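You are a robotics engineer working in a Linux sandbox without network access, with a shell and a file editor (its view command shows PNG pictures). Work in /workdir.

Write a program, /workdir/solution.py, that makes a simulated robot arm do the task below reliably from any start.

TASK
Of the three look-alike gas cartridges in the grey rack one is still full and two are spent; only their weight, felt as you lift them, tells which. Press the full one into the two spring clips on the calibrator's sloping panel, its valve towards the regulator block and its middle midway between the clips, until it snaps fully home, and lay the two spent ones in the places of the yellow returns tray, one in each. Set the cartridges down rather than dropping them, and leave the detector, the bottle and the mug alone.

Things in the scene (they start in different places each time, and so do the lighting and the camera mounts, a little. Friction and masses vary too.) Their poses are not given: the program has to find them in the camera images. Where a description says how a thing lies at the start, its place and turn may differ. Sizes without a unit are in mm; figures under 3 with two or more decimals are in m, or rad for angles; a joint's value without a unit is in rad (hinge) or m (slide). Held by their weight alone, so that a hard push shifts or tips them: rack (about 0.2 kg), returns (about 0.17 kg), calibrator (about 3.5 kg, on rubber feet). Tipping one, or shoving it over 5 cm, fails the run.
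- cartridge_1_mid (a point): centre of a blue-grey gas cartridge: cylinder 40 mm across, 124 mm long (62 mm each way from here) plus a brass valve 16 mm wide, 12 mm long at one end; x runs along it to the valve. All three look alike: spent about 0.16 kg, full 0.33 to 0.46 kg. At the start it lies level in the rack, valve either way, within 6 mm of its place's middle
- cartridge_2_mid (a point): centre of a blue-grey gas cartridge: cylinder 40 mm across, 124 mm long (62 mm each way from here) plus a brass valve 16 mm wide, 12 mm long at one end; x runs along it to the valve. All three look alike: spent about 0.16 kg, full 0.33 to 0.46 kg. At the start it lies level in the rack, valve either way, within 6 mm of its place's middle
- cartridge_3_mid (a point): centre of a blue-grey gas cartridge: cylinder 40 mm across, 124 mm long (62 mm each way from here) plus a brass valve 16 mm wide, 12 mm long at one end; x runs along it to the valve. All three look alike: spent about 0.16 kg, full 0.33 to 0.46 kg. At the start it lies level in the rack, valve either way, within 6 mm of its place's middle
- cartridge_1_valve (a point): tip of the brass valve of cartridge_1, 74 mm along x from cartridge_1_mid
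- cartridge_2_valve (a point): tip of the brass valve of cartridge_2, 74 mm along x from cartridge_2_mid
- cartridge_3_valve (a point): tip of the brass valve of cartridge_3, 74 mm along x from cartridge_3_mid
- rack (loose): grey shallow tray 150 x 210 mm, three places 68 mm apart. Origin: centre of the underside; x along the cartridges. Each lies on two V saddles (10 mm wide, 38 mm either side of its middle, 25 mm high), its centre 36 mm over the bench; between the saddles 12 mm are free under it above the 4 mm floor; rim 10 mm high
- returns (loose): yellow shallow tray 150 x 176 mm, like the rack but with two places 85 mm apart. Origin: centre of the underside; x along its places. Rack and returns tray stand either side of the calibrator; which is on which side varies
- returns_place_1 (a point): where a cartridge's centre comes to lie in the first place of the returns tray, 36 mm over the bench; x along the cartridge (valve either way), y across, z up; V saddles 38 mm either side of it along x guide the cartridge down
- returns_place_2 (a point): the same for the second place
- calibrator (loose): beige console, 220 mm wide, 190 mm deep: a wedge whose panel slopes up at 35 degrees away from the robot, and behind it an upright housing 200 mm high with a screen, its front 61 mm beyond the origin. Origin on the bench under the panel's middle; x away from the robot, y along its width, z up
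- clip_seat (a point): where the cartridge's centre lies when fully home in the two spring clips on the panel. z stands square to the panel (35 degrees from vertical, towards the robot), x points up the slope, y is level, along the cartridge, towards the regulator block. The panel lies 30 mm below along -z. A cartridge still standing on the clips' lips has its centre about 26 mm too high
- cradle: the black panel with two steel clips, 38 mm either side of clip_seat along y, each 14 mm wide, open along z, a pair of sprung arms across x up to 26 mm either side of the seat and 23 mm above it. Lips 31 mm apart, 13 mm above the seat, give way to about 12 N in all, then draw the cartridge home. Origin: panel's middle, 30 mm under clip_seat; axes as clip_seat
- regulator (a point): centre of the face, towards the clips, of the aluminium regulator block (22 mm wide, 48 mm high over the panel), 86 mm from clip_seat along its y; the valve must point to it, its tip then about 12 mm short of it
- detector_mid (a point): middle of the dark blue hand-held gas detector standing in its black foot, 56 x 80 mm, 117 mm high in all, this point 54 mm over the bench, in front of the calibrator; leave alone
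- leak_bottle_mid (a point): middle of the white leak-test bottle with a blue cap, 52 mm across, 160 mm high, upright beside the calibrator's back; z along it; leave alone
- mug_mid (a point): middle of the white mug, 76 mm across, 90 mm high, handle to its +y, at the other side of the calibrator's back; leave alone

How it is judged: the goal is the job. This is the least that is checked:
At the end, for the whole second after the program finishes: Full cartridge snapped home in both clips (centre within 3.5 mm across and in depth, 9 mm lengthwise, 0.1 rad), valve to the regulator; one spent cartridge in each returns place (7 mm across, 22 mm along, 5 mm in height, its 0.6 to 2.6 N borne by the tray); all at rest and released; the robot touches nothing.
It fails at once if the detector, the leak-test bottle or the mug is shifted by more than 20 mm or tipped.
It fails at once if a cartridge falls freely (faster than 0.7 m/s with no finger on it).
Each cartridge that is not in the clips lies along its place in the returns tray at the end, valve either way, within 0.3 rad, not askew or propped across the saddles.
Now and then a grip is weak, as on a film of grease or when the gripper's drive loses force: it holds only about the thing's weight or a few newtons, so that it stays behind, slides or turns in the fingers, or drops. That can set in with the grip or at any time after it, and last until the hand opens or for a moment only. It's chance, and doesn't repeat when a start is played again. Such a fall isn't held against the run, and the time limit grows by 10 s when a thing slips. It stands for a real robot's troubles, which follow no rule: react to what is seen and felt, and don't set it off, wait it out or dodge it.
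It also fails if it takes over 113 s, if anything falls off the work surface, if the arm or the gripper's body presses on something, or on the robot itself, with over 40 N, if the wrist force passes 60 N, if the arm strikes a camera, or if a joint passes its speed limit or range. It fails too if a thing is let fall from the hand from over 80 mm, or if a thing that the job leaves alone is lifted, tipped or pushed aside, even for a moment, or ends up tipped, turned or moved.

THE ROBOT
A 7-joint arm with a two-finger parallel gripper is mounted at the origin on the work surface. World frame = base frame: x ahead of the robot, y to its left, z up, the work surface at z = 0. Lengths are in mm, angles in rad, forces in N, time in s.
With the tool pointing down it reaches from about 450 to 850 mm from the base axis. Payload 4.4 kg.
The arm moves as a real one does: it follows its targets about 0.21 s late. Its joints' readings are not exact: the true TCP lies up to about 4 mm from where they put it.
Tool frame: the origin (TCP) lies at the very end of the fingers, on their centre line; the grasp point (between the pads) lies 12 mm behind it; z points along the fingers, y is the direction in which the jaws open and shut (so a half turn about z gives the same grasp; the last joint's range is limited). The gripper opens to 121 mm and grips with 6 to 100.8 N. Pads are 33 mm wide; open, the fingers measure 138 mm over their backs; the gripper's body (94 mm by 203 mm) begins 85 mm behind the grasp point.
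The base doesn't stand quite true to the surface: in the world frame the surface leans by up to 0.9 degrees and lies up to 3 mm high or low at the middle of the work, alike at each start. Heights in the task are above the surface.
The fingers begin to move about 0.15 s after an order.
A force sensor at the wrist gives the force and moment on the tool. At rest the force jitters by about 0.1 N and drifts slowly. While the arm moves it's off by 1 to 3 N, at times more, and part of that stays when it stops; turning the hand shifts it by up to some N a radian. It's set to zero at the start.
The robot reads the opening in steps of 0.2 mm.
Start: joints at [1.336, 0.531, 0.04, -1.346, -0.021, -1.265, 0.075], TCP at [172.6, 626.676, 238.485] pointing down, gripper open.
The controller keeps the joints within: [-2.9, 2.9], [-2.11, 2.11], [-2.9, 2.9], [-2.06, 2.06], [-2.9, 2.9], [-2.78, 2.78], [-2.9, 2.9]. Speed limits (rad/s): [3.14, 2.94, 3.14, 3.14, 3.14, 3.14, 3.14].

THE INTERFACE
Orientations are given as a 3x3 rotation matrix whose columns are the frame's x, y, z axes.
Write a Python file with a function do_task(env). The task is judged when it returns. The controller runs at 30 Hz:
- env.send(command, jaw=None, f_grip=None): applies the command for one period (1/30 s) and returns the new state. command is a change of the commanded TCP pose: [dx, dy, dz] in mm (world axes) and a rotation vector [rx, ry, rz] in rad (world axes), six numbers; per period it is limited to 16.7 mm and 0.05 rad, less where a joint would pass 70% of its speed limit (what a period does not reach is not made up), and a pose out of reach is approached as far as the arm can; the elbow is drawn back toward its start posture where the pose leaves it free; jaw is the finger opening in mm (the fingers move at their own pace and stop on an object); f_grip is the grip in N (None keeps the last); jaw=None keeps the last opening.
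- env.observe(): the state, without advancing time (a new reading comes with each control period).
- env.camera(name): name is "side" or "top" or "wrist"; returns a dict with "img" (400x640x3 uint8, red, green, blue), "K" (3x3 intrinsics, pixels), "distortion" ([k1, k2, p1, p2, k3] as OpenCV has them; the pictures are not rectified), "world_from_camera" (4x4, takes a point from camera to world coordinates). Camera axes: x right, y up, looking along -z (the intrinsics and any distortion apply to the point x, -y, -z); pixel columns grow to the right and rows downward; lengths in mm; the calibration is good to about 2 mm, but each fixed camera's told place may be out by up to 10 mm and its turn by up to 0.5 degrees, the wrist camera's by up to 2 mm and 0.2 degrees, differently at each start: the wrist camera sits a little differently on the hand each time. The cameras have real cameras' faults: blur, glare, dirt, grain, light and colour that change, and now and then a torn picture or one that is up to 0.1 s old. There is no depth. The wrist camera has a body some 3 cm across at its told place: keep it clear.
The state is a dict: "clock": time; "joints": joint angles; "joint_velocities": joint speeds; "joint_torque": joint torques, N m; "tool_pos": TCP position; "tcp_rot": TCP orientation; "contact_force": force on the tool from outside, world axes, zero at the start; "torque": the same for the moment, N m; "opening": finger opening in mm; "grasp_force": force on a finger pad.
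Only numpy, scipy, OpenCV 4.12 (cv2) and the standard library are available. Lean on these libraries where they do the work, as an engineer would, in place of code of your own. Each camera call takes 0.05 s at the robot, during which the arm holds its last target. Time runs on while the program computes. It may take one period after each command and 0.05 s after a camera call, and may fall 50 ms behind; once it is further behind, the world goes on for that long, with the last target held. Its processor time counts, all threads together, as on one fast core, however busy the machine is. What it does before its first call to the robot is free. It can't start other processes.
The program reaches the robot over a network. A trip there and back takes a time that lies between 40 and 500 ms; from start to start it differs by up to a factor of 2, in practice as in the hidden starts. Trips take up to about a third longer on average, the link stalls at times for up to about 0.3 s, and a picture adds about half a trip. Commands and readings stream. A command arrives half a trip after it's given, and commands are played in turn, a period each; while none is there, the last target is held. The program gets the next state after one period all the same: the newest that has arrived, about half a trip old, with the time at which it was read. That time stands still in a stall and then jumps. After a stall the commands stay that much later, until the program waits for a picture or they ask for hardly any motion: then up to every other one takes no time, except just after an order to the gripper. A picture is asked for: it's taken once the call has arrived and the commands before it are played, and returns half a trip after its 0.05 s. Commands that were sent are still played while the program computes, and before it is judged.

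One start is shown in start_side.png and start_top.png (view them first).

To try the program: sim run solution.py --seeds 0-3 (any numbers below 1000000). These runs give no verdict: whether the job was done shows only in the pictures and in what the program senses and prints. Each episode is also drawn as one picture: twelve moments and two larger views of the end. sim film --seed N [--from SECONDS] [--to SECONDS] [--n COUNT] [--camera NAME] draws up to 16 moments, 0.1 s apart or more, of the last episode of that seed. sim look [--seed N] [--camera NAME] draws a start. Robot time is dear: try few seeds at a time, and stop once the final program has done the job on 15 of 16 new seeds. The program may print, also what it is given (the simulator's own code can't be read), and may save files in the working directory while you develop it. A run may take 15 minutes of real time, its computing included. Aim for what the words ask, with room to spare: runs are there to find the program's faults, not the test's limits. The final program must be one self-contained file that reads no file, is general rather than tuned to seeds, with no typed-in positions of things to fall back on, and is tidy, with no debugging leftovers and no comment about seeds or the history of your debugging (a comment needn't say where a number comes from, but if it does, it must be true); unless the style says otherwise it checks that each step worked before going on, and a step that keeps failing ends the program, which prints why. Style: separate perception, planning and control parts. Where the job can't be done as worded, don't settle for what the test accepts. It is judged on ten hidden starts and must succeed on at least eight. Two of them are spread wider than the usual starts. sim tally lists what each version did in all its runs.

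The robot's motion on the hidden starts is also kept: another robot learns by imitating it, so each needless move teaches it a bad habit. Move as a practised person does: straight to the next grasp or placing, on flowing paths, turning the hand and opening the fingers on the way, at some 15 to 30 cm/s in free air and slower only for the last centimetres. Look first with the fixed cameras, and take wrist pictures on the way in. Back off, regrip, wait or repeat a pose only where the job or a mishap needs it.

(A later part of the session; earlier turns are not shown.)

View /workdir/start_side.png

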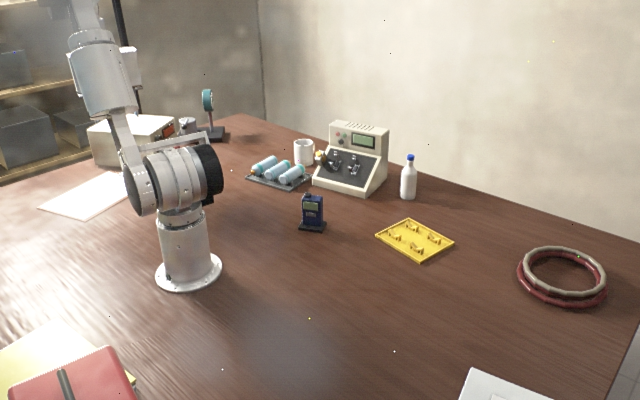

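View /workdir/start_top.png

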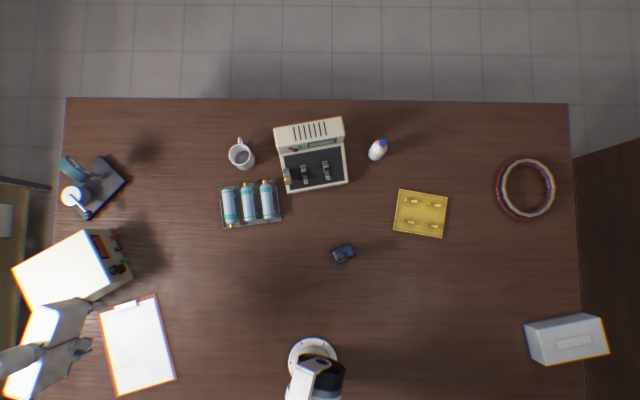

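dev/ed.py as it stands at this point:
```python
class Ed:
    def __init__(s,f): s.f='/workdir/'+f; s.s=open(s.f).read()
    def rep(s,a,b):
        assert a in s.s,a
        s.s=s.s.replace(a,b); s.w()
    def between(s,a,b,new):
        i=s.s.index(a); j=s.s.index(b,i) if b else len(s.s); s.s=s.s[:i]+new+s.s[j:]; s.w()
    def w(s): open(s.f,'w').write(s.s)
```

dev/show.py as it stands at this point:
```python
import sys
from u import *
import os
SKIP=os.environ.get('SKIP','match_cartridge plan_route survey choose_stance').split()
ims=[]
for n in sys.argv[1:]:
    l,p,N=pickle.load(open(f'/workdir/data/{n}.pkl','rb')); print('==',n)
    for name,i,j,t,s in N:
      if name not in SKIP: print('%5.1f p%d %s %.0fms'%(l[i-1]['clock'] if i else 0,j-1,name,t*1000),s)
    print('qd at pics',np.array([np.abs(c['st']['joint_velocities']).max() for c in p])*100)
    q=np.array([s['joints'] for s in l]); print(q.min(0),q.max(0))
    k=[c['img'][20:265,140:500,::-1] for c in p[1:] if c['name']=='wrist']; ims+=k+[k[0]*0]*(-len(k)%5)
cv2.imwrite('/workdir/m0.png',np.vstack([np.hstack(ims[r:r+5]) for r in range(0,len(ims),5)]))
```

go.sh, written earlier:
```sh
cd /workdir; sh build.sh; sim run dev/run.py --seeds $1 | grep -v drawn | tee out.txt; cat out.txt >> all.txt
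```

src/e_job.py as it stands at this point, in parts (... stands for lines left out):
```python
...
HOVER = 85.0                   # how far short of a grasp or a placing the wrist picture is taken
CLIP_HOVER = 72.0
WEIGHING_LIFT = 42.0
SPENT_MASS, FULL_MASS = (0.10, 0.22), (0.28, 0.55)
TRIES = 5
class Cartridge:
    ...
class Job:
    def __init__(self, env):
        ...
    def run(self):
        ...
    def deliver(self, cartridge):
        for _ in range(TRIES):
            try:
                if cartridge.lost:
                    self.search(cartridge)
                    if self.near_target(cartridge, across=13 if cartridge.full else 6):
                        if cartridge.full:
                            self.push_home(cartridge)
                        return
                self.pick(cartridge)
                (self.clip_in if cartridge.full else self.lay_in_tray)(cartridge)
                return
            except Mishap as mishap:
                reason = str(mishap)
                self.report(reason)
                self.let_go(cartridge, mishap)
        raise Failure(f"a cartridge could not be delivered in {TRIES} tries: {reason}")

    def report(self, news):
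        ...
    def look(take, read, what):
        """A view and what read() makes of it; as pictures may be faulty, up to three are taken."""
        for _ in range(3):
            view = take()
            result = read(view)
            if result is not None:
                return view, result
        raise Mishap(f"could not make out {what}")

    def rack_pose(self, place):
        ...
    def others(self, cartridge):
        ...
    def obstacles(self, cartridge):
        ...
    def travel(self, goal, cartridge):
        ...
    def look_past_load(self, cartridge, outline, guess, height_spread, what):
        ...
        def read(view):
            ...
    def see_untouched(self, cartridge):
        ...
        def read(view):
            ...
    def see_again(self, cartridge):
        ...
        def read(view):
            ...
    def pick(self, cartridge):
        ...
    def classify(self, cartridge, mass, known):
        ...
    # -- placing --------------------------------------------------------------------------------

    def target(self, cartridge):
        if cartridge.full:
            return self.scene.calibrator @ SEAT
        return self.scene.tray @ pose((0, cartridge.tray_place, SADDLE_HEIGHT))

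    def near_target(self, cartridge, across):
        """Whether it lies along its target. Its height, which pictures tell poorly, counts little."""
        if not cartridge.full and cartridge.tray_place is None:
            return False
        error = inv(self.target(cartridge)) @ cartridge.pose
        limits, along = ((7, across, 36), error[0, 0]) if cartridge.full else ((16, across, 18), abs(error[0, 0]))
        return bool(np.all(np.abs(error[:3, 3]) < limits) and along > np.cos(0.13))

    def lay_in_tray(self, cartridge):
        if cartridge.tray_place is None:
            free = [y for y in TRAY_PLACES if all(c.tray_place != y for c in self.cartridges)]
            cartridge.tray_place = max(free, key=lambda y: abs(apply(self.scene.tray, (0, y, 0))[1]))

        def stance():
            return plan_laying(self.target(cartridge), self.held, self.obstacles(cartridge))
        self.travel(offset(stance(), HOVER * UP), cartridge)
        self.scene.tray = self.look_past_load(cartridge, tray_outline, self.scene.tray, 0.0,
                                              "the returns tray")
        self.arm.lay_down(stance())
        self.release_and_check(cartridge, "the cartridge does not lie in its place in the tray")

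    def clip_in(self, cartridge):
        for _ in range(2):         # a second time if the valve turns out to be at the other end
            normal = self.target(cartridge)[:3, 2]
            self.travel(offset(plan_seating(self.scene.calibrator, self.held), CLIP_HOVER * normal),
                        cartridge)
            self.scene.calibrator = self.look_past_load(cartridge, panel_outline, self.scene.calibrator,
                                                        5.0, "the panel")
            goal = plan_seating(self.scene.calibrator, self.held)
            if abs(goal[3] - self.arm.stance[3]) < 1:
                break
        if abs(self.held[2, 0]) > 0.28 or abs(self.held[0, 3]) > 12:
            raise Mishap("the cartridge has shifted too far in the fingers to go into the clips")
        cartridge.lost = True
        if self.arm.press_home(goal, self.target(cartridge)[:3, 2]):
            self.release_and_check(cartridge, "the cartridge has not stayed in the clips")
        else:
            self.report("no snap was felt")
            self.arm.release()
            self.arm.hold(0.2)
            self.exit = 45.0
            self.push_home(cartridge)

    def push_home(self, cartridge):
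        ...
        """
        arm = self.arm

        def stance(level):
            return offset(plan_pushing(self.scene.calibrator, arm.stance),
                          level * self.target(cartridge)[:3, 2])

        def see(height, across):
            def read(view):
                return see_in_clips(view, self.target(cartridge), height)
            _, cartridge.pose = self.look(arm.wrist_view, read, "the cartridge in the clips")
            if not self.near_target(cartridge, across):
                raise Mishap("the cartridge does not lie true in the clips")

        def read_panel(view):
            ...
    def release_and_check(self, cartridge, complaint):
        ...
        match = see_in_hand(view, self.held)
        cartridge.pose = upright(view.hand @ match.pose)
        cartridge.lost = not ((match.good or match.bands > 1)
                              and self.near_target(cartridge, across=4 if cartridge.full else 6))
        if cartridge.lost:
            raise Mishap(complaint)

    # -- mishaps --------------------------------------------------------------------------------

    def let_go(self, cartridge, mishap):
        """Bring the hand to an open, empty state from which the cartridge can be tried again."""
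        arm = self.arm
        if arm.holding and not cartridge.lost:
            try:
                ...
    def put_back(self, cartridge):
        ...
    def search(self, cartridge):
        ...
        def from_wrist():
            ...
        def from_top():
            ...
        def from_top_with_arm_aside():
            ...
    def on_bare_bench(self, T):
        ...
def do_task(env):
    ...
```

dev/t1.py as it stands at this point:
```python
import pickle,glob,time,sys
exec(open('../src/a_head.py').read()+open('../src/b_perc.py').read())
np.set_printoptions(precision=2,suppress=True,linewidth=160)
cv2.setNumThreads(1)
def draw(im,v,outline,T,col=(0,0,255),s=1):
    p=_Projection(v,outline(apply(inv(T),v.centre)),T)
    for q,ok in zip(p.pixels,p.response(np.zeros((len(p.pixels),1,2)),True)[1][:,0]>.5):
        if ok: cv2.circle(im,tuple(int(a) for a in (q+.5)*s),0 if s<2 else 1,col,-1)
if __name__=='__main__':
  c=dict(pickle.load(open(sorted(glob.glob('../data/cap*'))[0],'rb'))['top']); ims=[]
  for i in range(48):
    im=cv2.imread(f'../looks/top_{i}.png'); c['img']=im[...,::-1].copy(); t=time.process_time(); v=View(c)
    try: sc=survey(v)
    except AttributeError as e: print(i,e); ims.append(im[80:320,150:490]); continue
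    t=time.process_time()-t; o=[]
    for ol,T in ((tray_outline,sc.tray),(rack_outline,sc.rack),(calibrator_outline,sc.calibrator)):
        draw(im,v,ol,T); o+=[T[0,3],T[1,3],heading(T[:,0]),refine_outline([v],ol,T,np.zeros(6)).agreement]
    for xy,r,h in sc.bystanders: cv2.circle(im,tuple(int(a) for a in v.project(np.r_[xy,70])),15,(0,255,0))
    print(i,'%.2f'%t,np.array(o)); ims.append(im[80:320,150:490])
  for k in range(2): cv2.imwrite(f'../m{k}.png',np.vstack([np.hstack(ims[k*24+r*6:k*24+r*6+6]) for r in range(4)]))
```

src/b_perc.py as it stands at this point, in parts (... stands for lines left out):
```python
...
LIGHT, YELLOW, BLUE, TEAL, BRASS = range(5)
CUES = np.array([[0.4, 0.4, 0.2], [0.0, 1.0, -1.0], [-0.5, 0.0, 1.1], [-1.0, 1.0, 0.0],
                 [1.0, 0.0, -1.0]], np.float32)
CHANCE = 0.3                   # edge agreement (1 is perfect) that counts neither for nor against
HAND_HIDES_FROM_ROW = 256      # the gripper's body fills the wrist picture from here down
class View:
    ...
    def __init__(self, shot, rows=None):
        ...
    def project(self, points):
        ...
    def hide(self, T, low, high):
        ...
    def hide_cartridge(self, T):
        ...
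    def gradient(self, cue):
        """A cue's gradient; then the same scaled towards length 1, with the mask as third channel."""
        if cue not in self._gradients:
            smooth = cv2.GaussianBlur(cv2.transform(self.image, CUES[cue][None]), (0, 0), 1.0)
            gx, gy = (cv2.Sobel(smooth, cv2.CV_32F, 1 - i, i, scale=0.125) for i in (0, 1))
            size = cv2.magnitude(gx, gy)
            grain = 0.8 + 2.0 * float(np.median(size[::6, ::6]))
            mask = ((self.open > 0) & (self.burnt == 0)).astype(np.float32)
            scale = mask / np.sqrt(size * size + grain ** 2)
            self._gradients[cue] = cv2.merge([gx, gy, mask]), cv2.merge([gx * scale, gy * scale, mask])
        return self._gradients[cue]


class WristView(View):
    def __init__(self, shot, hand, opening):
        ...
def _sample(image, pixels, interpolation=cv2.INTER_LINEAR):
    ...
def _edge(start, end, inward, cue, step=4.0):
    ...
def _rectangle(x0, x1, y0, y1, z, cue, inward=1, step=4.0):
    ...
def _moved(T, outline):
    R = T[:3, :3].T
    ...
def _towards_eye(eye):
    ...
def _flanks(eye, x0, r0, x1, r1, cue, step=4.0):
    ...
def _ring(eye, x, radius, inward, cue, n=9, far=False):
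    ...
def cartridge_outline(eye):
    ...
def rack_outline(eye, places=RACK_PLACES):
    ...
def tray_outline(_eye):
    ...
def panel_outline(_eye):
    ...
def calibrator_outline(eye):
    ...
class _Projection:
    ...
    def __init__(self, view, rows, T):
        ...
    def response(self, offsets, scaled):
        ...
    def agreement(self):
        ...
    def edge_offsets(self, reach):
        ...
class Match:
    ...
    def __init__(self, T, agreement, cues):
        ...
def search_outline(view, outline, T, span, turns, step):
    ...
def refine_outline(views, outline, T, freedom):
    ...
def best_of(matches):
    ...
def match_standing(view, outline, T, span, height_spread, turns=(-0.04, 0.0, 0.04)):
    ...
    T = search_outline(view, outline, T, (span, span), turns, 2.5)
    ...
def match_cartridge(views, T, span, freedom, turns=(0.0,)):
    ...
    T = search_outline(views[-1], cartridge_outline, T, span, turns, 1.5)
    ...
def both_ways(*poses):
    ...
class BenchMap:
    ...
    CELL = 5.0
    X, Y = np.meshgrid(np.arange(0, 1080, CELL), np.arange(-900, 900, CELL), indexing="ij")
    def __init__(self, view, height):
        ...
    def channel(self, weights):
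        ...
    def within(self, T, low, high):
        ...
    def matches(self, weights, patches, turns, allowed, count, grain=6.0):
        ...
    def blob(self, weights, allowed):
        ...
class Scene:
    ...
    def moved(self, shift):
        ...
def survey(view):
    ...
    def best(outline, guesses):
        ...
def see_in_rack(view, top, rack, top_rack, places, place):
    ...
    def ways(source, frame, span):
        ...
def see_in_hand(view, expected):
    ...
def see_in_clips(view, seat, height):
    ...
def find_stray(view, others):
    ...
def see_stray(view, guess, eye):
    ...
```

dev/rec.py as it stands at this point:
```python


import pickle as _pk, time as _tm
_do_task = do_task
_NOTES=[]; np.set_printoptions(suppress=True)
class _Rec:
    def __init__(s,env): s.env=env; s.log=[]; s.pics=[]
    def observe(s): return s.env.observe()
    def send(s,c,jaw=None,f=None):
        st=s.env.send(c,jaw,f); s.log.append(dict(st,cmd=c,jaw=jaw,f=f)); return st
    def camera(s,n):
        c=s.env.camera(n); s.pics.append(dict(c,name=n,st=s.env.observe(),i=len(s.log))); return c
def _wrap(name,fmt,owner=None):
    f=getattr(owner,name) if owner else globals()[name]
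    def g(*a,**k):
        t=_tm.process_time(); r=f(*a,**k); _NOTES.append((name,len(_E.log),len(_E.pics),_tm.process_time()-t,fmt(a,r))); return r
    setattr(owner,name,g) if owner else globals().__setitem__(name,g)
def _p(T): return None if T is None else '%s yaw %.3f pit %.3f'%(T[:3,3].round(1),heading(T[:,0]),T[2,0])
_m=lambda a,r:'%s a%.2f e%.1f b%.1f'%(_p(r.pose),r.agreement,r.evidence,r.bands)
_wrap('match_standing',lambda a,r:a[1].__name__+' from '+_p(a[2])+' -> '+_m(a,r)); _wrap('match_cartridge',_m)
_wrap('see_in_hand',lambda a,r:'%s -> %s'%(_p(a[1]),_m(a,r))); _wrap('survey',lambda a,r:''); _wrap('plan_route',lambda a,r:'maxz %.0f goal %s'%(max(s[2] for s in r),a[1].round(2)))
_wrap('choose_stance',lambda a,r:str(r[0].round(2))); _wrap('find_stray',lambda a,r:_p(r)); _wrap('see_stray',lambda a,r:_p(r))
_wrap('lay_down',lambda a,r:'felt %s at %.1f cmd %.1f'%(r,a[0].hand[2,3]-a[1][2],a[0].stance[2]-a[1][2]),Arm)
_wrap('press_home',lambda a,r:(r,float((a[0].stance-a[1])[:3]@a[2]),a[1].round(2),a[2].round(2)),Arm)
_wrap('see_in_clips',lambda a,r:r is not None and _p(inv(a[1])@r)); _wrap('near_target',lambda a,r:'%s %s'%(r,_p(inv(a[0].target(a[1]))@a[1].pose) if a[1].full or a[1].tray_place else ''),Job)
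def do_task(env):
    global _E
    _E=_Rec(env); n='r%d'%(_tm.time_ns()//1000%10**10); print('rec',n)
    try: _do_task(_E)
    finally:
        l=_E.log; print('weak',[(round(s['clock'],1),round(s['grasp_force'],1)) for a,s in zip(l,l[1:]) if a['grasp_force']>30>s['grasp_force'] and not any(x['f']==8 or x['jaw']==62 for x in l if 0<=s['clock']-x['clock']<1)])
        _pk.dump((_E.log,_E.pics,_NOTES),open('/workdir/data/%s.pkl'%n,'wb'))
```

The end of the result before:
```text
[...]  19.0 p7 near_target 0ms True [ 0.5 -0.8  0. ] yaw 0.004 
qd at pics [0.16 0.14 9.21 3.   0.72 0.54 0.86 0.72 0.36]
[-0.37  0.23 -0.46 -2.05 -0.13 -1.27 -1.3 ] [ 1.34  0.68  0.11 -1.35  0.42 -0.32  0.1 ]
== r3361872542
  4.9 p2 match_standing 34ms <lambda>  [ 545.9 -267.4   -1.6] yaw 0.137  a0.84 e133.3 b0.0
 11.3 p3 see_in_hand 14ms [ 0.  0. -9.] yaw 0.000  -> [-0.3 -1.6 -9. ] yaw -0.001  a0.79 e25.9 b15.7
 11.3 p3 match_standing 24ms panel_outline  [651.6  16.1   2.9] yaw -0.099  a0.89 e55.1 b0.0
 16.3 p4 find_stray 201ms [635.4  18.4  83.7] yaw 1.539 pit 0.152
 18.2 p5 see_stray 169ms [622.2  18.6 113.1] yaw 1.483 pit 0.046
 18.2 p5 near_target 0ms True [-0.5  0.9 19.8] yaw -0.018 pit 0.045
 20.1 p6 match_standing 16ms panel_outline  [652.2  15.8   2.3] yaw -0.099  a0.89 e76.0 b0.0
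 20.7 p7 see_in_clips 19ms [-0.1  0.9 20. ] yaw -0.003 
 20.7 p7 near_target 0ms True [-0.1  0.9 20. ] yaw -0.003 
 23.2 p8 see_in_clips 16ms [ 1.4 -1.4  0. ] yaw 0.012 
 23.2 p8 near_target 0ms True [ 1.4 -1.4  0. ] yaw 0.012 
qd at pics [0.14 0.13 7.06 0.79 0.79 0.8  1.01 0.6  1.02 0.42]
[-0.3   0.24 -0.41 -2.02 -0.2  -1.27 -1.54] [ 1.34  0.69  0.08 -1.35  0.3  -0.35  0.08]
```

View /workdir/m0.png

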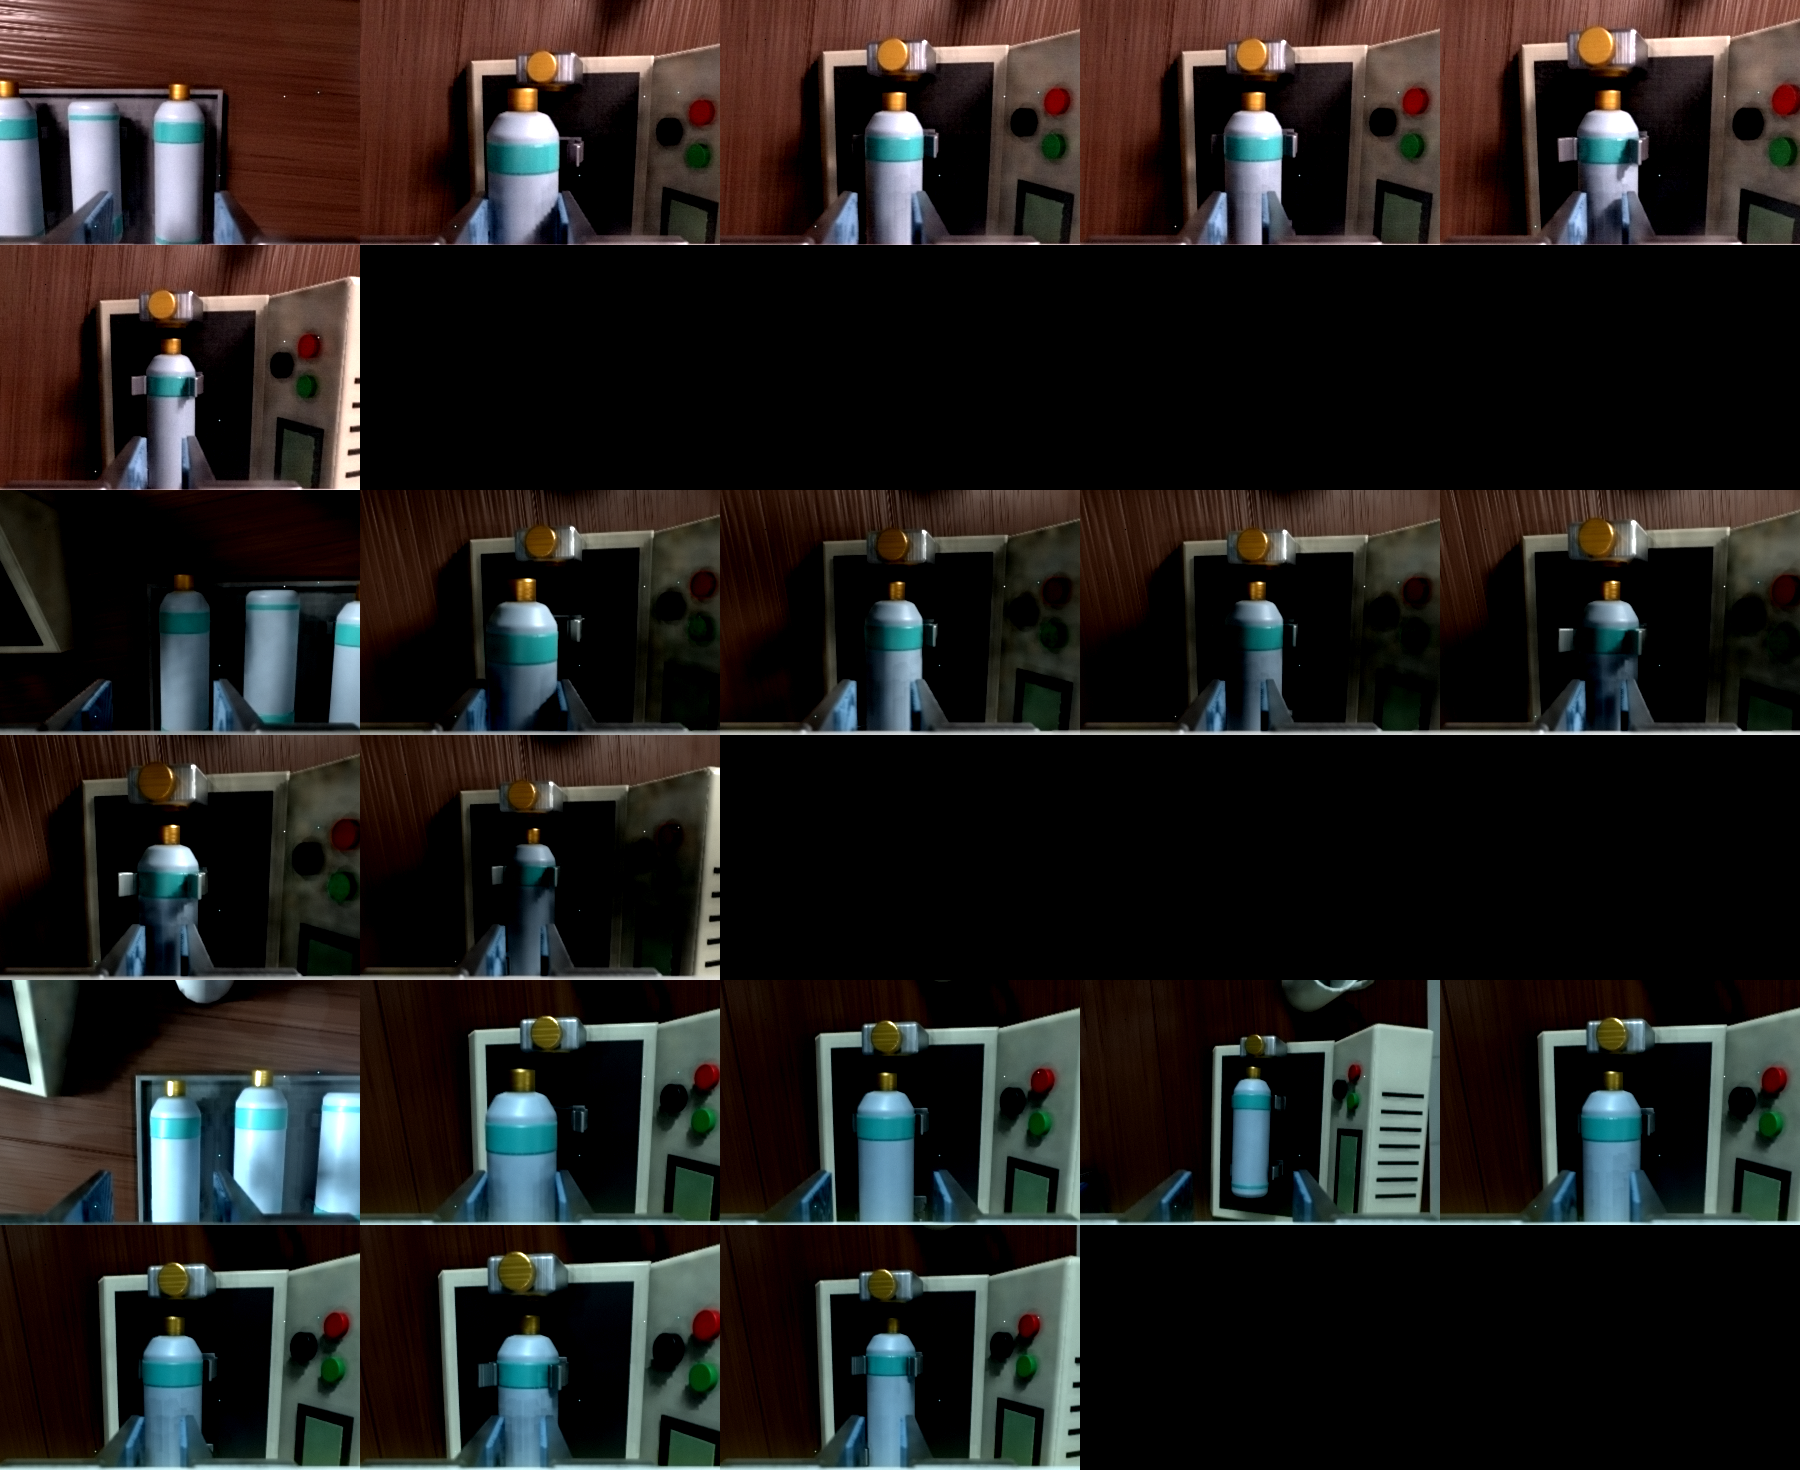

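```bash
cd /workdir/dev; python3 - <<'E'
from ed import Ed
e=Ed('src/e_job.py')
e.between("        def see(height, across):","    # -- mishaps",'''        def lies_true(view, height, across):
            found = see_in_clips(view, self.target(cartridge), height)
            return found if found is not None and self.near_target(cartridge, found, across) else None

        def before(view):
            match = match_standing(view, panel_outline, self.scene.calibrator, 15, 3.0)
            if match.good:
                self.scene.calibrator = match.pose
            return lies_true(view, LIPS_OVER_SEAT - 6, across=13)

        cartridge.lost = True
        self.travel(stance(LIPS_OVER_SEAT + 12), cartridge)
        arm.hold(0.1, jaw=PUSH_OPENING, grip=FIRM_GRIP)
        self.look(arm.wrist_view, before, "the cartridge on the clips' lips")
        self.exit = 20.0
        arm.follow(trajectory(arm.stance, [(stance(LIPS_OVER_SEAT), 40), (stance(3.0), 18)]))
        _, cartridge.pose = self.look(arm.wrist_view, lambda view: lies_true(view, 0.0, across=4),
                                      "the cartridge home in the clips")
        cartridge.lost = False

    def release_and_check(self, cartridge, where):
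        """Open the fingers and, while they open, see that the cartridge lies where it was felt to."""
        def read(view):
            match = see_in_hand(view, self.held)
            found = upright(view.hand @ match.pose)
            in_place = self.near_target(cartridge, found, across=4.5 if cartridge.full else 6)
            return found if in_place and (match.good or match.bands > 1) else None

        self.arm.release()
        self.exit, cartridge.lost = 55.0, True
        _, cartridge.pose = self.look(self.arm.wrist_view, read, f"the cartridge {where}")
        cartridge.lost = False

''')
e.rep("def near_target(self, cartridge, across):","def near_target(self, cartridge, found, across):")
e.rep("inv(self.target(cartridge)) @ cartridge.pose","inv(self.target(cartridge)) @ found")
e.rep("self.near_target(cartridge, across=13 if","self.near_target(cartridge, cartridge.pose, across=13 if")
e.rep('"the cartridge has not stayed in the clips"','"home in the clips"'); e.rep('"the cartridge does not lie in its place in the tray"','"in its place in the tray"')
e.rep("could not make out {what}","the pictures do not show {what}")
e=Ed('src/b_perc.py'); e.rep("grain = 0.8 + 2.0","grain = 0.55 + 2.0")
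e=Ed('dev/rec.py'); e.rep("@a[1].pose) if","@a[2]) if")
E
cd ..; sh go.sh 0,11,17,24,27,32,34,1 || true; cd dev; SKIP="match_cartridge plan_route survey near_target" python3 show.py $(awk '/rec r/{print $2}' ../out.txt) | grep -v '^  0.0' | sed 's/from.*->//; s/pit -\?0.00.//g; s/[0-9]*ms//; s/, array.*//' | grep -v 'choose_stance.* -\?0\. *-\?0\. *\]'
```

```text
seed 0: ran (43.82 s, 0.4 s of it while the program computed)
  peaks (forces smoothed over 0.04 s; joint_speed as a share of its limit): {'wrist_N': 15.71, 'joint_speed': 0.41}
  printed:
    rec r3431974914
    9.8 s: weighed 0.42 kg
    Done: the full cartridge is in the clips and the spent ones are in the tray.
    weak []
seed 11: ran (42.19 s, 0.47 s of it while the program computed)
  peaks (forces smoothed over 0.04 s; joint_speed as a share of its limit): {'wrist_N': 14.34, 'joint_speed': 0.5}
  printed:
    rec r3432301195
    7.6 s: weighed 0.19 kg
    21.3 s: weighed 0.14 kg
    Done: the full cartridge is in the clips and the spent ones are in the tray.
    weak [(6.5, 29.9), (21.1, 22.5)]
seed 17: ran (42.28 s, 0.38 s of it while the program computed)
  peaks (forces smoothed over 0.04 s; joint_speed as a share of its limit): {'wrist_N': 16.37, 'joint_speed': 0.42}
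  printed:
    rec r3432308617
    7.5 s: weighed 0.18 kg
    20.9 s: weighed 0.16 kg
    Done: the full cartridge is in the clips and the spent ones are in the tray.
    weak [(39.4, 0.0)]
seed 24: ran (43.41 s, 0.47 s of it while the program computed)
  peaks (forces smoothed over 0.04 s; joint_speed as a share of its limit): {'wrist_N': 11.14, 'joint_speed': 0.2}
  printed:
    rec r3431942715
    9.8 s: weighed 0.16 kg
    23.2 s: weighed 0.41 kg
    Done: the full cartridge is in the clips and the spent ones are in the tray.
    weak []
seed 27: ran (46.13 s, 0.28 s of it while the program computed)
  peaks (forces smoothed over 0.04 s; joint_speed as a share of its limit): {'wrist_N': 17.34, 'joint_speed': 0.42}
  printed:
    rec r3535254515
    9.3 s: weighed 0.18 kg
    23.6 s: weighed 0.15 kg
    Done: the full cartridge is in the clips and the spent ones are in the tray.
    weak []
seed 32: ran (41.92 s, 0.31 s of it while the program computed)
  peaks (forces smoothed over 0.04 s; joint_speed as a share of its limit): {'wrist_N': 16.97, 'joint_speed': 0.44}
  printed:
    rec r3539625059
    7.8 s: weighed 0.46 kg
    Done: the full cartridge is in the clips and the spent ones are in the tray.
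    weak []
seed 34: ran (40.89 s, 0.45 s of it while the program computed)
  peaks (forces smoothed over 0.04 s; joint_speed as a share of its limit): {'wrist_N': 10.82, 'joint_speed': 0.19}
  printed:
    rec r3540906208
    7.7 s: weighed 0.39 kg
    Done: the full cartridge is in the clips and the spent ones are in the tray.
    weak []
seed 1: ran (42.05 s, 0.33 s of it while the program computed)
  peaks (forces smoothed over 0.04 s; joint_speed as a share of its limit): {'wrist_N': 16.09, 'joint_speed': 0.22}
  printed:
    rec r3541748809
    8.6 s: weighed 0.42 kg
    Done: the full cartridge is in the clips and the spent ones are in the tray.
    weak []
8 run
== r3431974914
  5.4 p2 match_standing  <lambda>  [ 458.5 -392.9   -0.2] yaw 0.100  a0.83 e123.3 b0.0
 12.6 p3 see_in_hand  [ 0.  0. -9.] yaw -3.142  -> [ 2.1 -0.6 -9. ] yaw 3.141  a0.80 e20.0 b5.3
 12.6 p3 match_standing  panel_outline  [656.7 -12.    1.4] yaw -0.180  a0.94 e78.9 b0.0
 15.3 p3 press_home  (np.True_, 1.0732192405871388
 15.6 p4 see_in_hand  [ 2.1 -0.6 -9. ] yaw 3.141  -> [ 1.5  0.8 -9. ] yaw 3.140  a0.76 e24.0 b4.4
 19.0 p5 match_standing  <lambda>  [ 457.9 -392.3   -1.1] yaw 0.097  a0.85 e105.6 b0.0
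 24.9 p6 see_in_hand  [ 0.  0. -9.] yaw 0.000  -> [ 0.  -2.4 -9. ] yaw 0.002  a0.55 e11.7 b8.9
 24.9 p6 match_standing  tray_outline  [486.6 226.2  -1.1] yaw -0.214  a0.81 e40.0 b0.0
 27.6 p6 lay_down  felt True at 0.4 cmd -4.7
 27.9 p7 see_in_hand  [ 0.  -2.4 -9. ] yaw 0.002  -> [ 0.3 -1.5 -9. ] yaw 0.003  a0.53 e15.4 b11.7
 32.2 p8 match_standing  <lambda>  [ 456.8 -392.1   -1.3] yaw 0.097  a0.89 e96.0 b0.0
 34.6 p8 choose_stance  [477.24 183.25  25.7   -0.21  -0.16   0.03]
 38.1 p9 see_in_hand  [ 0.  0. -9.] yaw 0.000  -> [-0.2 -0.8 -9. ] yaw -0.001  a0.67 e15.7 b13.6
 38.1 p9 match_standing  tray_outline  [477.5 220.4  -1.4] yaw -0.194  a0.66 e20.7 b0.0
 38.1 p9 choose_stance  [469.09 176.4   25.84  -0.19  -0.16   0.03]
 40.3 p9 lay_down  felt True at 2.4 cmd -1.7
 40.6 p10 see_in_hand  [-0.2 -0.8 -9. ] yaw -0.001  -> [ 0.2 -2.9 -9. ] yaw 0.000  a0.66 e23.5 b12.8
qd at pics [0.2  0.11 5.79 3.77 3.58 2.09 1.07 0.84 0.91 1.16 0.64]
[-0.72  0.26 -0.67 -1.92 -0.1  -1.27 -0.87] [ 1.34  0.75  0.08 -1.35  0.51 -0.4   1.54]
== r3432301195
  3.6 p3 match_standing  <lambda>  [411.3 372.   -2.9] yaw -0.143  a0.81 e131.4 b0.0
 10.7 p4 see_in_hand  [ 0.  0. -9.] yaw -3.142  -> [ 1.6 -2.5 -9. ] yaw -3.142  a0.73 e17.6 b8.1
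 10.7 p4 match_standing  tray_outline  [ 473.9 -256.1   -2.8] yaw 0.012  a0.77 e46.1 b0.0
 12.8 p4 lay_down  felt True at 3.2 cmd -1.2
 13.1 p5 see_in_hand  [ 1.6 -2.5 -9. ] yaw -3.142  -> [ 0.9 -0.5 -9. ] yaw -3.139  a0.77 e25.9 b7.9
 17.2 p7 match_standing  <lambda>  [411.8 372.1  -3.5] yaw -0.143  a0.90 e127.3 b0.0
 21.3 p7 choose_stance  [ 473.41 -212.14   23.55    0.01    0.16    0.  ]
 24.4 p8 see_in_hand  [ 0.  0. -9.] yaw 0.000  -> [ 1.7 -0.5 -9. ] yaw 0.001  a0.54 e12.5 b13.1
 24.4 p8 match_standing  tray_outline  [ 475.3 -258.7   -3.5] yaw -0.007  a0.99 e40.5 b0.0
 24.4 p8 choose_stance  [ 473.89 -215.24   23.47   -0.01    0.16   -0.  ]
 26.4 p8 lay_down  felt True at 4.0 cmd -0.4
 26.7 p9 see_in_hand  [ 1.7 -0.5 -9. ] yaw 0.001  -> [-0.  -1.7 -9. ] yaw 0.001  a0.68 e25.6 b16.5
 30.7 p10 match_standing  <lambda>  [412.5 372.2  -3.1] yaw -0.143  a0.89 e113.8 b0.0
 35.7 p11 see_in_hand  [ 0.  0. -9.] yaw 0.000  -> [ 0.2 -0.3 -9. ] yaw 0.000  a0.80 e26.4 b15.9
 35.7 p11 match_standing  panel_outline  [618.5  -5.    2.5] yaw -0.179  a0.88 e50.8 b0.0
 38.6 p11 press_home  (np.True_, -2.0511778332360757
 38.9 p12 see_in_hand  [ 0.2 -0.3 -9. ] yaw 0.000  -> [-0.4 -1.5 -9. ] yaw 0.001  a0.72 e27.9 b10.7
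qd at pics [0.14 0.22 0.08 0.65 3.6  1.27 1.01 0.35 2.35 0.88 1.08 1.9  1.16]
[-0.43  0.3  -0.38 -2.05 -0.23 -1.27 -1.28] [ 1.34  0.69  0.04 -1.35  0.26 -0.29  1.02]
== r3432308617
  3.6 p2 match_standing  <lambda>  [555.1 283.9  -2.8] yaw 0.048  a0.64 e89.0 b0.0
 10.7 p3 see_in_hand  [ 0.  0. -9.] yaw -3.142  -> [ 0.6 -1.9 -9. ] yaw -3.141  a0.70 e15.7 b9.0
 10.7 p3 match_standing  tray_outline  [ 590.6 -341.4   -2.8] yaw 0.045  a0.95 e62.2 b0.0
 13.1 p3 lay_down  felt True at 0.1 cmd -3.3
 13.4 p4 see_in_hand  [ 0.6 -1.9 -9. ] yaw -3.141  -> [ 0.9 -2.8 -9. ] yaw 3.141  a0.72 e23.2 b8.8
 17.2 p5 match_standing  <lambda>  [555.4 284.   -3.6] yaw 0.054  a0.76 e98.6 b0.0
 24.0 p6 see_in_hand  [ 0.  0. -9.] yaw 0.000  -> [-0.5 -1.5 -9. ] yaw -0.000  a0.66 e19.0 b16.5
 24.0 p6 match_standing  tray_outline  [ 591.4 -342.6   -3.6] yaw 0.049  a0.85 e41.9 b0.0
 26.2 p6 lay_down  felt True at 0.7 cmd -2.8
 26.6 p7 see_in_hand  [-0.5 -1.5 -9. ] yaw -0.000  -> [-0.3 -2.5 -9. ] yaw -0.004  a0.73 e28.7 b17.6
 30.4 p9 match_standing  <lambda>  [556.3 284.3  -3.7] yaw 0.055  a0.72 e82.0 b0.0
 35.4 p10 see_in_hand  [ 0.  0. -9.] yaw 0.000  -> [-0.4 -1.5 -9. ] yaw 0.000  a0.85 e28.9 b18.3
 35.4 p10 match_standing  panel_outline  [667.4 -19.4   3.5] yaw -0.047  a0.91 e72.1 b0.0
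 38.3 p10 press_home  (np.True_, -3.2753456287257947
 38.7 p12 see_in_hand  [-0.4 -1.5 -9. ] yaw 0.000  -> [-0.4 -2.5 -9. ] yaw -0.001  a0.63 e22.4 b12.5
qd at pics [0.14 0.1  4.52 1.67 0.64 0.53 1.31 0.66 1.31 0.5  5.38 2.3  0.15]
[-0.54  0.34 -0.26 -1.99 -0.21 -1.27 -1.47] [ 1.34  0.83  0.12 -1.31  0.18 -0.34  0.59]
== r3431942715
  4.9 p2 match_standing  <lambda>  [ 452.6 -260.4   -1.5] yaw -0.159  a0.84 e139.2 b0.0
  9.8 p2 choose_stance  [436.22 386.49  25.6   -0.04   0.     0.08]
 13.0 p3 see_in_hand  [ 0.  0. -9.] yaw -3.142 pit 0.080 -> [-3.7 -4.  -8.7] yaw 3.140 pit 0.080 a0.55 e6.6 b-0.7
 13.0 p3 match_standing  tray_outline  [442.6 354.   -1.5] yaw -0.038  a0.82 e54.3 b0.0
 13.0 p3 choose_stance  [447.04 392.26  25.64  -0.04   0.     0.08]
 15.4 p3 lay_down  felt True at -0.4 cmd -4.1
 15.7 p4 see_in_hand  [-3.7 -4.  -8.7] yaw 3.140 pit 0.080 -> [ 0.2  0.1 -9. ] yaw 3.138 pit 0.080 a0.53 e10.1 b2.1
 19.5 p5 match_standing  <lambda>  [ 451.7 -260.5   -2.3] yaw -0.159  a0.87 e107.5 b0.0
 25.8 p6 see_in_hand  [ 0.  0. -9.] yaw 0.000  -> [-0.3 -2.6 -9. ] yaw -0.001  a0.79 e25.6 b14.1
 25.8 p6 match_standing  panel_outline  [629.7  -7.2   2. ] yaw 0.011  a0.95 e55.1 b0.0
 28.7 p6 press_home  (np.True_, -3.0055656384234704
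 29.0 p7 see_in_hand  [-0.3 -2.6 -9. ] yaw -0.001  -> [ 0.1 -3.  -9. ] yaw -0.003  a0.80 e33.0 b10.7
 32.3 p8 match_standing  <lambda>  [ 451.4 -258.2   -3.1] yaw -0.157  a0.85 e89.3 b0.0
 37.9 p9 see_in_hand  [ 0.  0. -9.] yaw 0.000  -> [-0.6 -4.2 -9. ] yaw 0.001  a0.44 e6.7 b6.9
 37.9 p9 match_standing  tray_outline  [442.6 345.4  -3.1] yaw -0.030  a0.66 e28.4 b0.0
 40.0 p9 lay_down  felt True at 2.4 cmd -1.4
 40.3 p10 see_in_hand  [-0.6 -4.2 -9. ] yaw 0.001  -> [ 0.6 -8.  -9. ] yaw -0.001  a0.67 e15.7 b5.1
qd at pics [0.14 0.17 8.37 1.69 0.88 1.54 2.46 1.29 7.54 0.53 0.41]
[-0.41  0.24 -0.44 -2.04 -0.02 -1.27 -1.61] [ 1.34  0.7   0.09 -1.35  0.38 -0.31  0.79]
== r3535254515
  5.2 p2 match_standing  <lambda>  [ 375.4 -288.8   -1.9] yaw -0.116  a0.89 e131.3 b0.0
 12.5 p3 see_in_hand  [ 0.  0. -9.] yaw 0.000  -> [-0.5 -2.2 -9. ] yaw 0.002  a0.55 e13.2 b10.2
 12.5 p3 match_standing  tray_outline  [430.8 324.7  -1.9] yaw -0.137  a0.74 e35.2 b0.0
 15.2 p3 lay_down  felt True at -0.7 cmd -5.2
 15.5 p4 see_in_hand  [-0.5 -2.2 -9. ] yaw 0.002  -> [-0.4 -2.2 -9. ] yaw 0.001  a0.56 e17.2 b13.8
 15.5 p4 choose_stance  [ 375.49 -288.11   25.12   -0.12    0.08   -0.01]
 19.6 p5 match_standing  <lambda>  [ 374.8 -289.    -2.2] yaw -0.114  a0.88 e119.7 b0.0
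 26.7 p6 see_in_hand  [ 0.  0. -9.] yaw 0.000  -> [-0.7 -1.3 -9. ] yaw 0.001  a0.70 e19.9 b15.6
 26.7 p6 match_standing  tray_outline  [429.3 325.5  -2.2] yaw -0.124  a0.68 e23.9 b0.0
 29.3 p6 lay_down  felt True at -0.9 cmd -5.0
 29.6 p7 see_in_hand  [-0.7 -1.3 -9. ] yaw 0.001  -> [-1.   0.3 -9. ] yaw 0.002  a0.55 e16.6 b13.4
 33.6 p8 match_standing  <lambda>  [ 374.  -288.9   -3.2] yaw -0.115  a0.87 e102.3 b0.0
 38.8 p9 see_in_hand  [ 0.  0. -9.] yaw -3.142  -> [ 0.6  0.1 -9. ] yaw 3.141  a0.80 e19.4 b9.0
 38.8 p9 match_standing  panel_outline  [658.8 -11.3   1.2] yaw -0.059  a0.85 e78.0 b0.0
 42.1 p9 press_home  (np.True_, -2.5973745750150785
 42.4 p10 see_in_hand  [ 0.6  0.1 -9. ] yaw 3.141  -> [ 0.2  0.4 -9. ] yaw 3.141  a0.72 e22.4 b9.2
qd at pics [0.21 0.13 4.22 2.24 0.66 0.97 0.78 0.17 1.68 1.87 1.99]
[-0.56  0.21 -0.53 -2.   -0.02 -1.27 -0.95] [ 1.34  0.66  0.04 -1.35  0.53 -0.39  1.46]
== r3539625059
  3.8 p2 match_standing  <lambda>  [579.7 266.6  -3.3] yaw 0.071  a0.79 e111.2 b0.0
 10.1 p3 see_in_hand  [ 0.  0. -9.] yaw 0.000  -> [-0.3 -1.3 -9. ] yaw -0.001  a0.82 e27.7 b17.6
 10.1 p3 match_standing  panel_outline  [619.    0.2   3.6] yaw -0.066  a0.89 e54.0 b0.0
 13.3 p3 press_home  (np.True_, -3.089717242940897
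 13.6 p4 see_in_hand  [-0.3 -1.3 -9. ] yaw -0.001  -> [-0.6 -3.4 -9. ] yaw -0.002  a0.66 e24.0 b11.1
 16.6 p5 match_standing  <lambda>  [580.2 267.9  -3.9] yaw 0.071  a0.88 e124.0 b0.0
 22.8 p6 see_in_hand  [ 0.  0. -9.] yaw 0.000  -> [-0.4 -1.6 -9. ] yaw 0.001  a0.68 e20.0 b15.8
 22.8 p6 match_standing  tray_outline  [ 589.1 -361.1   -3.9] yaw 0.018  a0.89 e45.5 b0.0
 25.3 p6 lay_down  felt True at 0.4 cmd -3.6
 25.6 p7 see_in_hand  [-0.4 -1.6 -9. ] yaw 0.001  -> [-0.7 -1.7 -9. ] yaw 0.001  a0.56 e17.2 b12.5
 29.9 p8 match_standing  <lambda>  [580.5 268.9  -4.5] yaw 0.069  a0.87 e111.2 b0.0
 36.1 p9 see_in_hand  [ 0.  0. -9.] yaw -3.142  -> [ 0.7 -1.  -9. ] yaw 3.140  a0.68 e15.2 b8.2
 36.1 p9 match_standing  tray_outline  [ 589.8 -362.6   -4.5] yaw 0.021  a0.85 e43.7 b0.0
 38.4 p9 lay_down  felt True at 1.3 cmd -2.6
 38.7 p10 see_in_hand  [ 0.7 -1.  -9. ] yaw 3.140  -> [ 1.1 -2.3 -9. ] yaw 3.138  a0.75 e24.5 b8.7
qd at pics [0.13 0.11 3.73 1.92 1.01 5.72 2.25 0.66 1.08 1.03 0.29]
[-0.56  0.29 -0.37 -2.05 -0.21 -1.27 -1.47] [ 1.34  0.85  0.06 -1.28  0.25 -0.29  0.55]
== r3540906208
  3.6 p2 match_standing  <lambda>  [527.6 268.4  -4.8] yaw 0.166  a0.89 e141.8 b0.0
 10.3 p4 see_in_hand  [ 0.  0. -9.] yaw -3.142 pit 0.080 -> [ 0.7 -2.1 -9.1] yaw -3.141 pit 0.080 a0.76 e18.0 b9.0
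 10.3 p4 match_standing  panel_outline  [611.6  18.1   3.1] yaw 0.071  a0.83 e84.8 b0.0
 13.7 p4 press_home  (np.True_, -3.8144276432163844
 14.0 p5 see_in_hand  [ 0.7 -2.1 -9.1] yaw -3.141 pit 0.080 -> [ 0.3 -1.3 -9. ] yaw 3.140 pit 0.080 a0.68 e20.8 b8.9
 17.1 p6 match_standing  <lambda>  [528.2 270.2  -3.7] yaw 0.165  a0.90 e128.3 b0.0
 23.1 p7 see_in_hand  [ 0.  0. -9.] yaw 0.000  -> [-0.5 -2.7 -9. ] yaw 0.000  a0.62 e16.5 b11.2
 23.1 p7 match_standing  tray_outline  [ 529.9 -345.5   -3.7] yaw 0.079  a0.79 e38.7 b0.0
 25.1 p7 lay_down  felt True at 2.8 cmd -0.9
 25.4 p8 see_in_hand  [-0.5 -2.7 -9. ] yaw 0.000  -> [ 0.1 -4.7 -9. ] yaw -0.004  a0.61 e20.3 b11.2
 29.5 p9 match_standing  <lambda>  [528.6 271.6  -3.3] yaw 0.163  a0.90 e117.1 b0.0
 35.2 p10 see_in_hand  [ 0.  0. -9.] yaw 0.000  -> [-0.3 -2.9 -9. ] yaw 0.000  a0.67 e18.4 b15.1
 35.2 p10 match_standing  tray_outline  [ 531.  -344.7   -3.3] yaw 0.085  a0.94 e29.6 b0.0
 37.5 p10 lay_down  felt True at 2.3 cmd -2.0
 37.8 p11 see_in_hand  [-0.3 -2.9 -9. ] yaw 0.000  -> [-0.1 -2.4 -9. ] yaw -0.002  a0.65 e23.1 b14.3
qd at pics [0.15 0.16 4.38 2.63 0.32 0.35 0.93 1.78 0.9  1.5  1.43 0.55]
[-0.57  0.36 -0.4  -1.99 -0.07 -1.27 -0.67] [ 1.34  0.77  0.06 -1.35  0.6  -0.4   1.09]
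== r3541748809
  4.9 p2 match_standing  <lambda>  [ 374.4 -284.5   -0.5] yaw -0.030  a0.85 e139.4 b0.0
 11.3 p3 see_in_hand  [ 0.  0. -9.] yaw 0.000 pit -0.080 -> [-0.3 -2.1 -9. ] yaw -0.001 pit -0.080 a0.77 e25.0 b15.0
 11.3 p3 match_standing  panel_outline  [644.   17.5   1.4] yaw 0.191  a0.90 e54.4 b0.0
 14.1 p3 press_home  (np.True_, -1.679915721465982
 14.4 p4 see_in_hand  [-0.3 -2.1 -9. ] yaw -0.001 pit -0.080 -> [ 0.3 -2.3 -9. ] yaw -0.000 pit -0.080 a0.71 e27.8 b11.8
 17.7 p5 match_standing  <lambda>  [ 373.1 -282.1   -2.5] yaw -0.031  a0.90 e125.2 b0.0
 23.5 p6 see_in_hand  [ 0.  0. -9.] yaw 0.000  -> [-0.3 -2.6 -9. ] yaw -0.002  a0.67 e19.8 b15.7
 23.5 p6 match_standing  tray_outline  [358.  341.7  -2.5] yaw 0.023  a0.97 e52.1 b0.0
 25.9 p6 lay_down  felt True at -1.0 cmd -4.4
 26.3 p7 see_in_hand  [-0.3 -2.6 -9. ] yaw -0.002  -> [-0.  -2.8 -9. ] yaw -0.002  a0.61 e20.6 b12.2
 30.5 p8 match_standing  <lambda>  [ 372.3 -279.8   -2.5] yaw -0.032  a0.84 e102.4 b0.0
 36.3 p9 see_in_hand  [ 0.  0. -9.] yaw -3.142  -> [ 0.3 -4.  -9. ] yaw 3.141  a0.77 e18.4 b8.5
 36.3 p9 match_standing  tray_outline  [357.1 342.1  -2.5] yaw 0.020  a0.98 e53.7 b0.0
 38.6 p9 lay_down  felt True at 0.4 cmd -3.4
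 38.9 p10 see_in_hand  [ 0.3 -4.  -9. ] yaw 3.141  -> [ 0.6 -3.4 -9. ] yaw -3.141  a0.63 e18.0 b7.9
qd at pics [0.12 0.31 0.59 1.52 0.9  2.69 7.14 1.32 4.1  0.43 0.19]
[-0.49  0.26 -0.63 -2.03 -0.02 -1.27 -1.69] [ 1.34  0.66  0.04 -1.35  0.47 -0.3   0.65]
```

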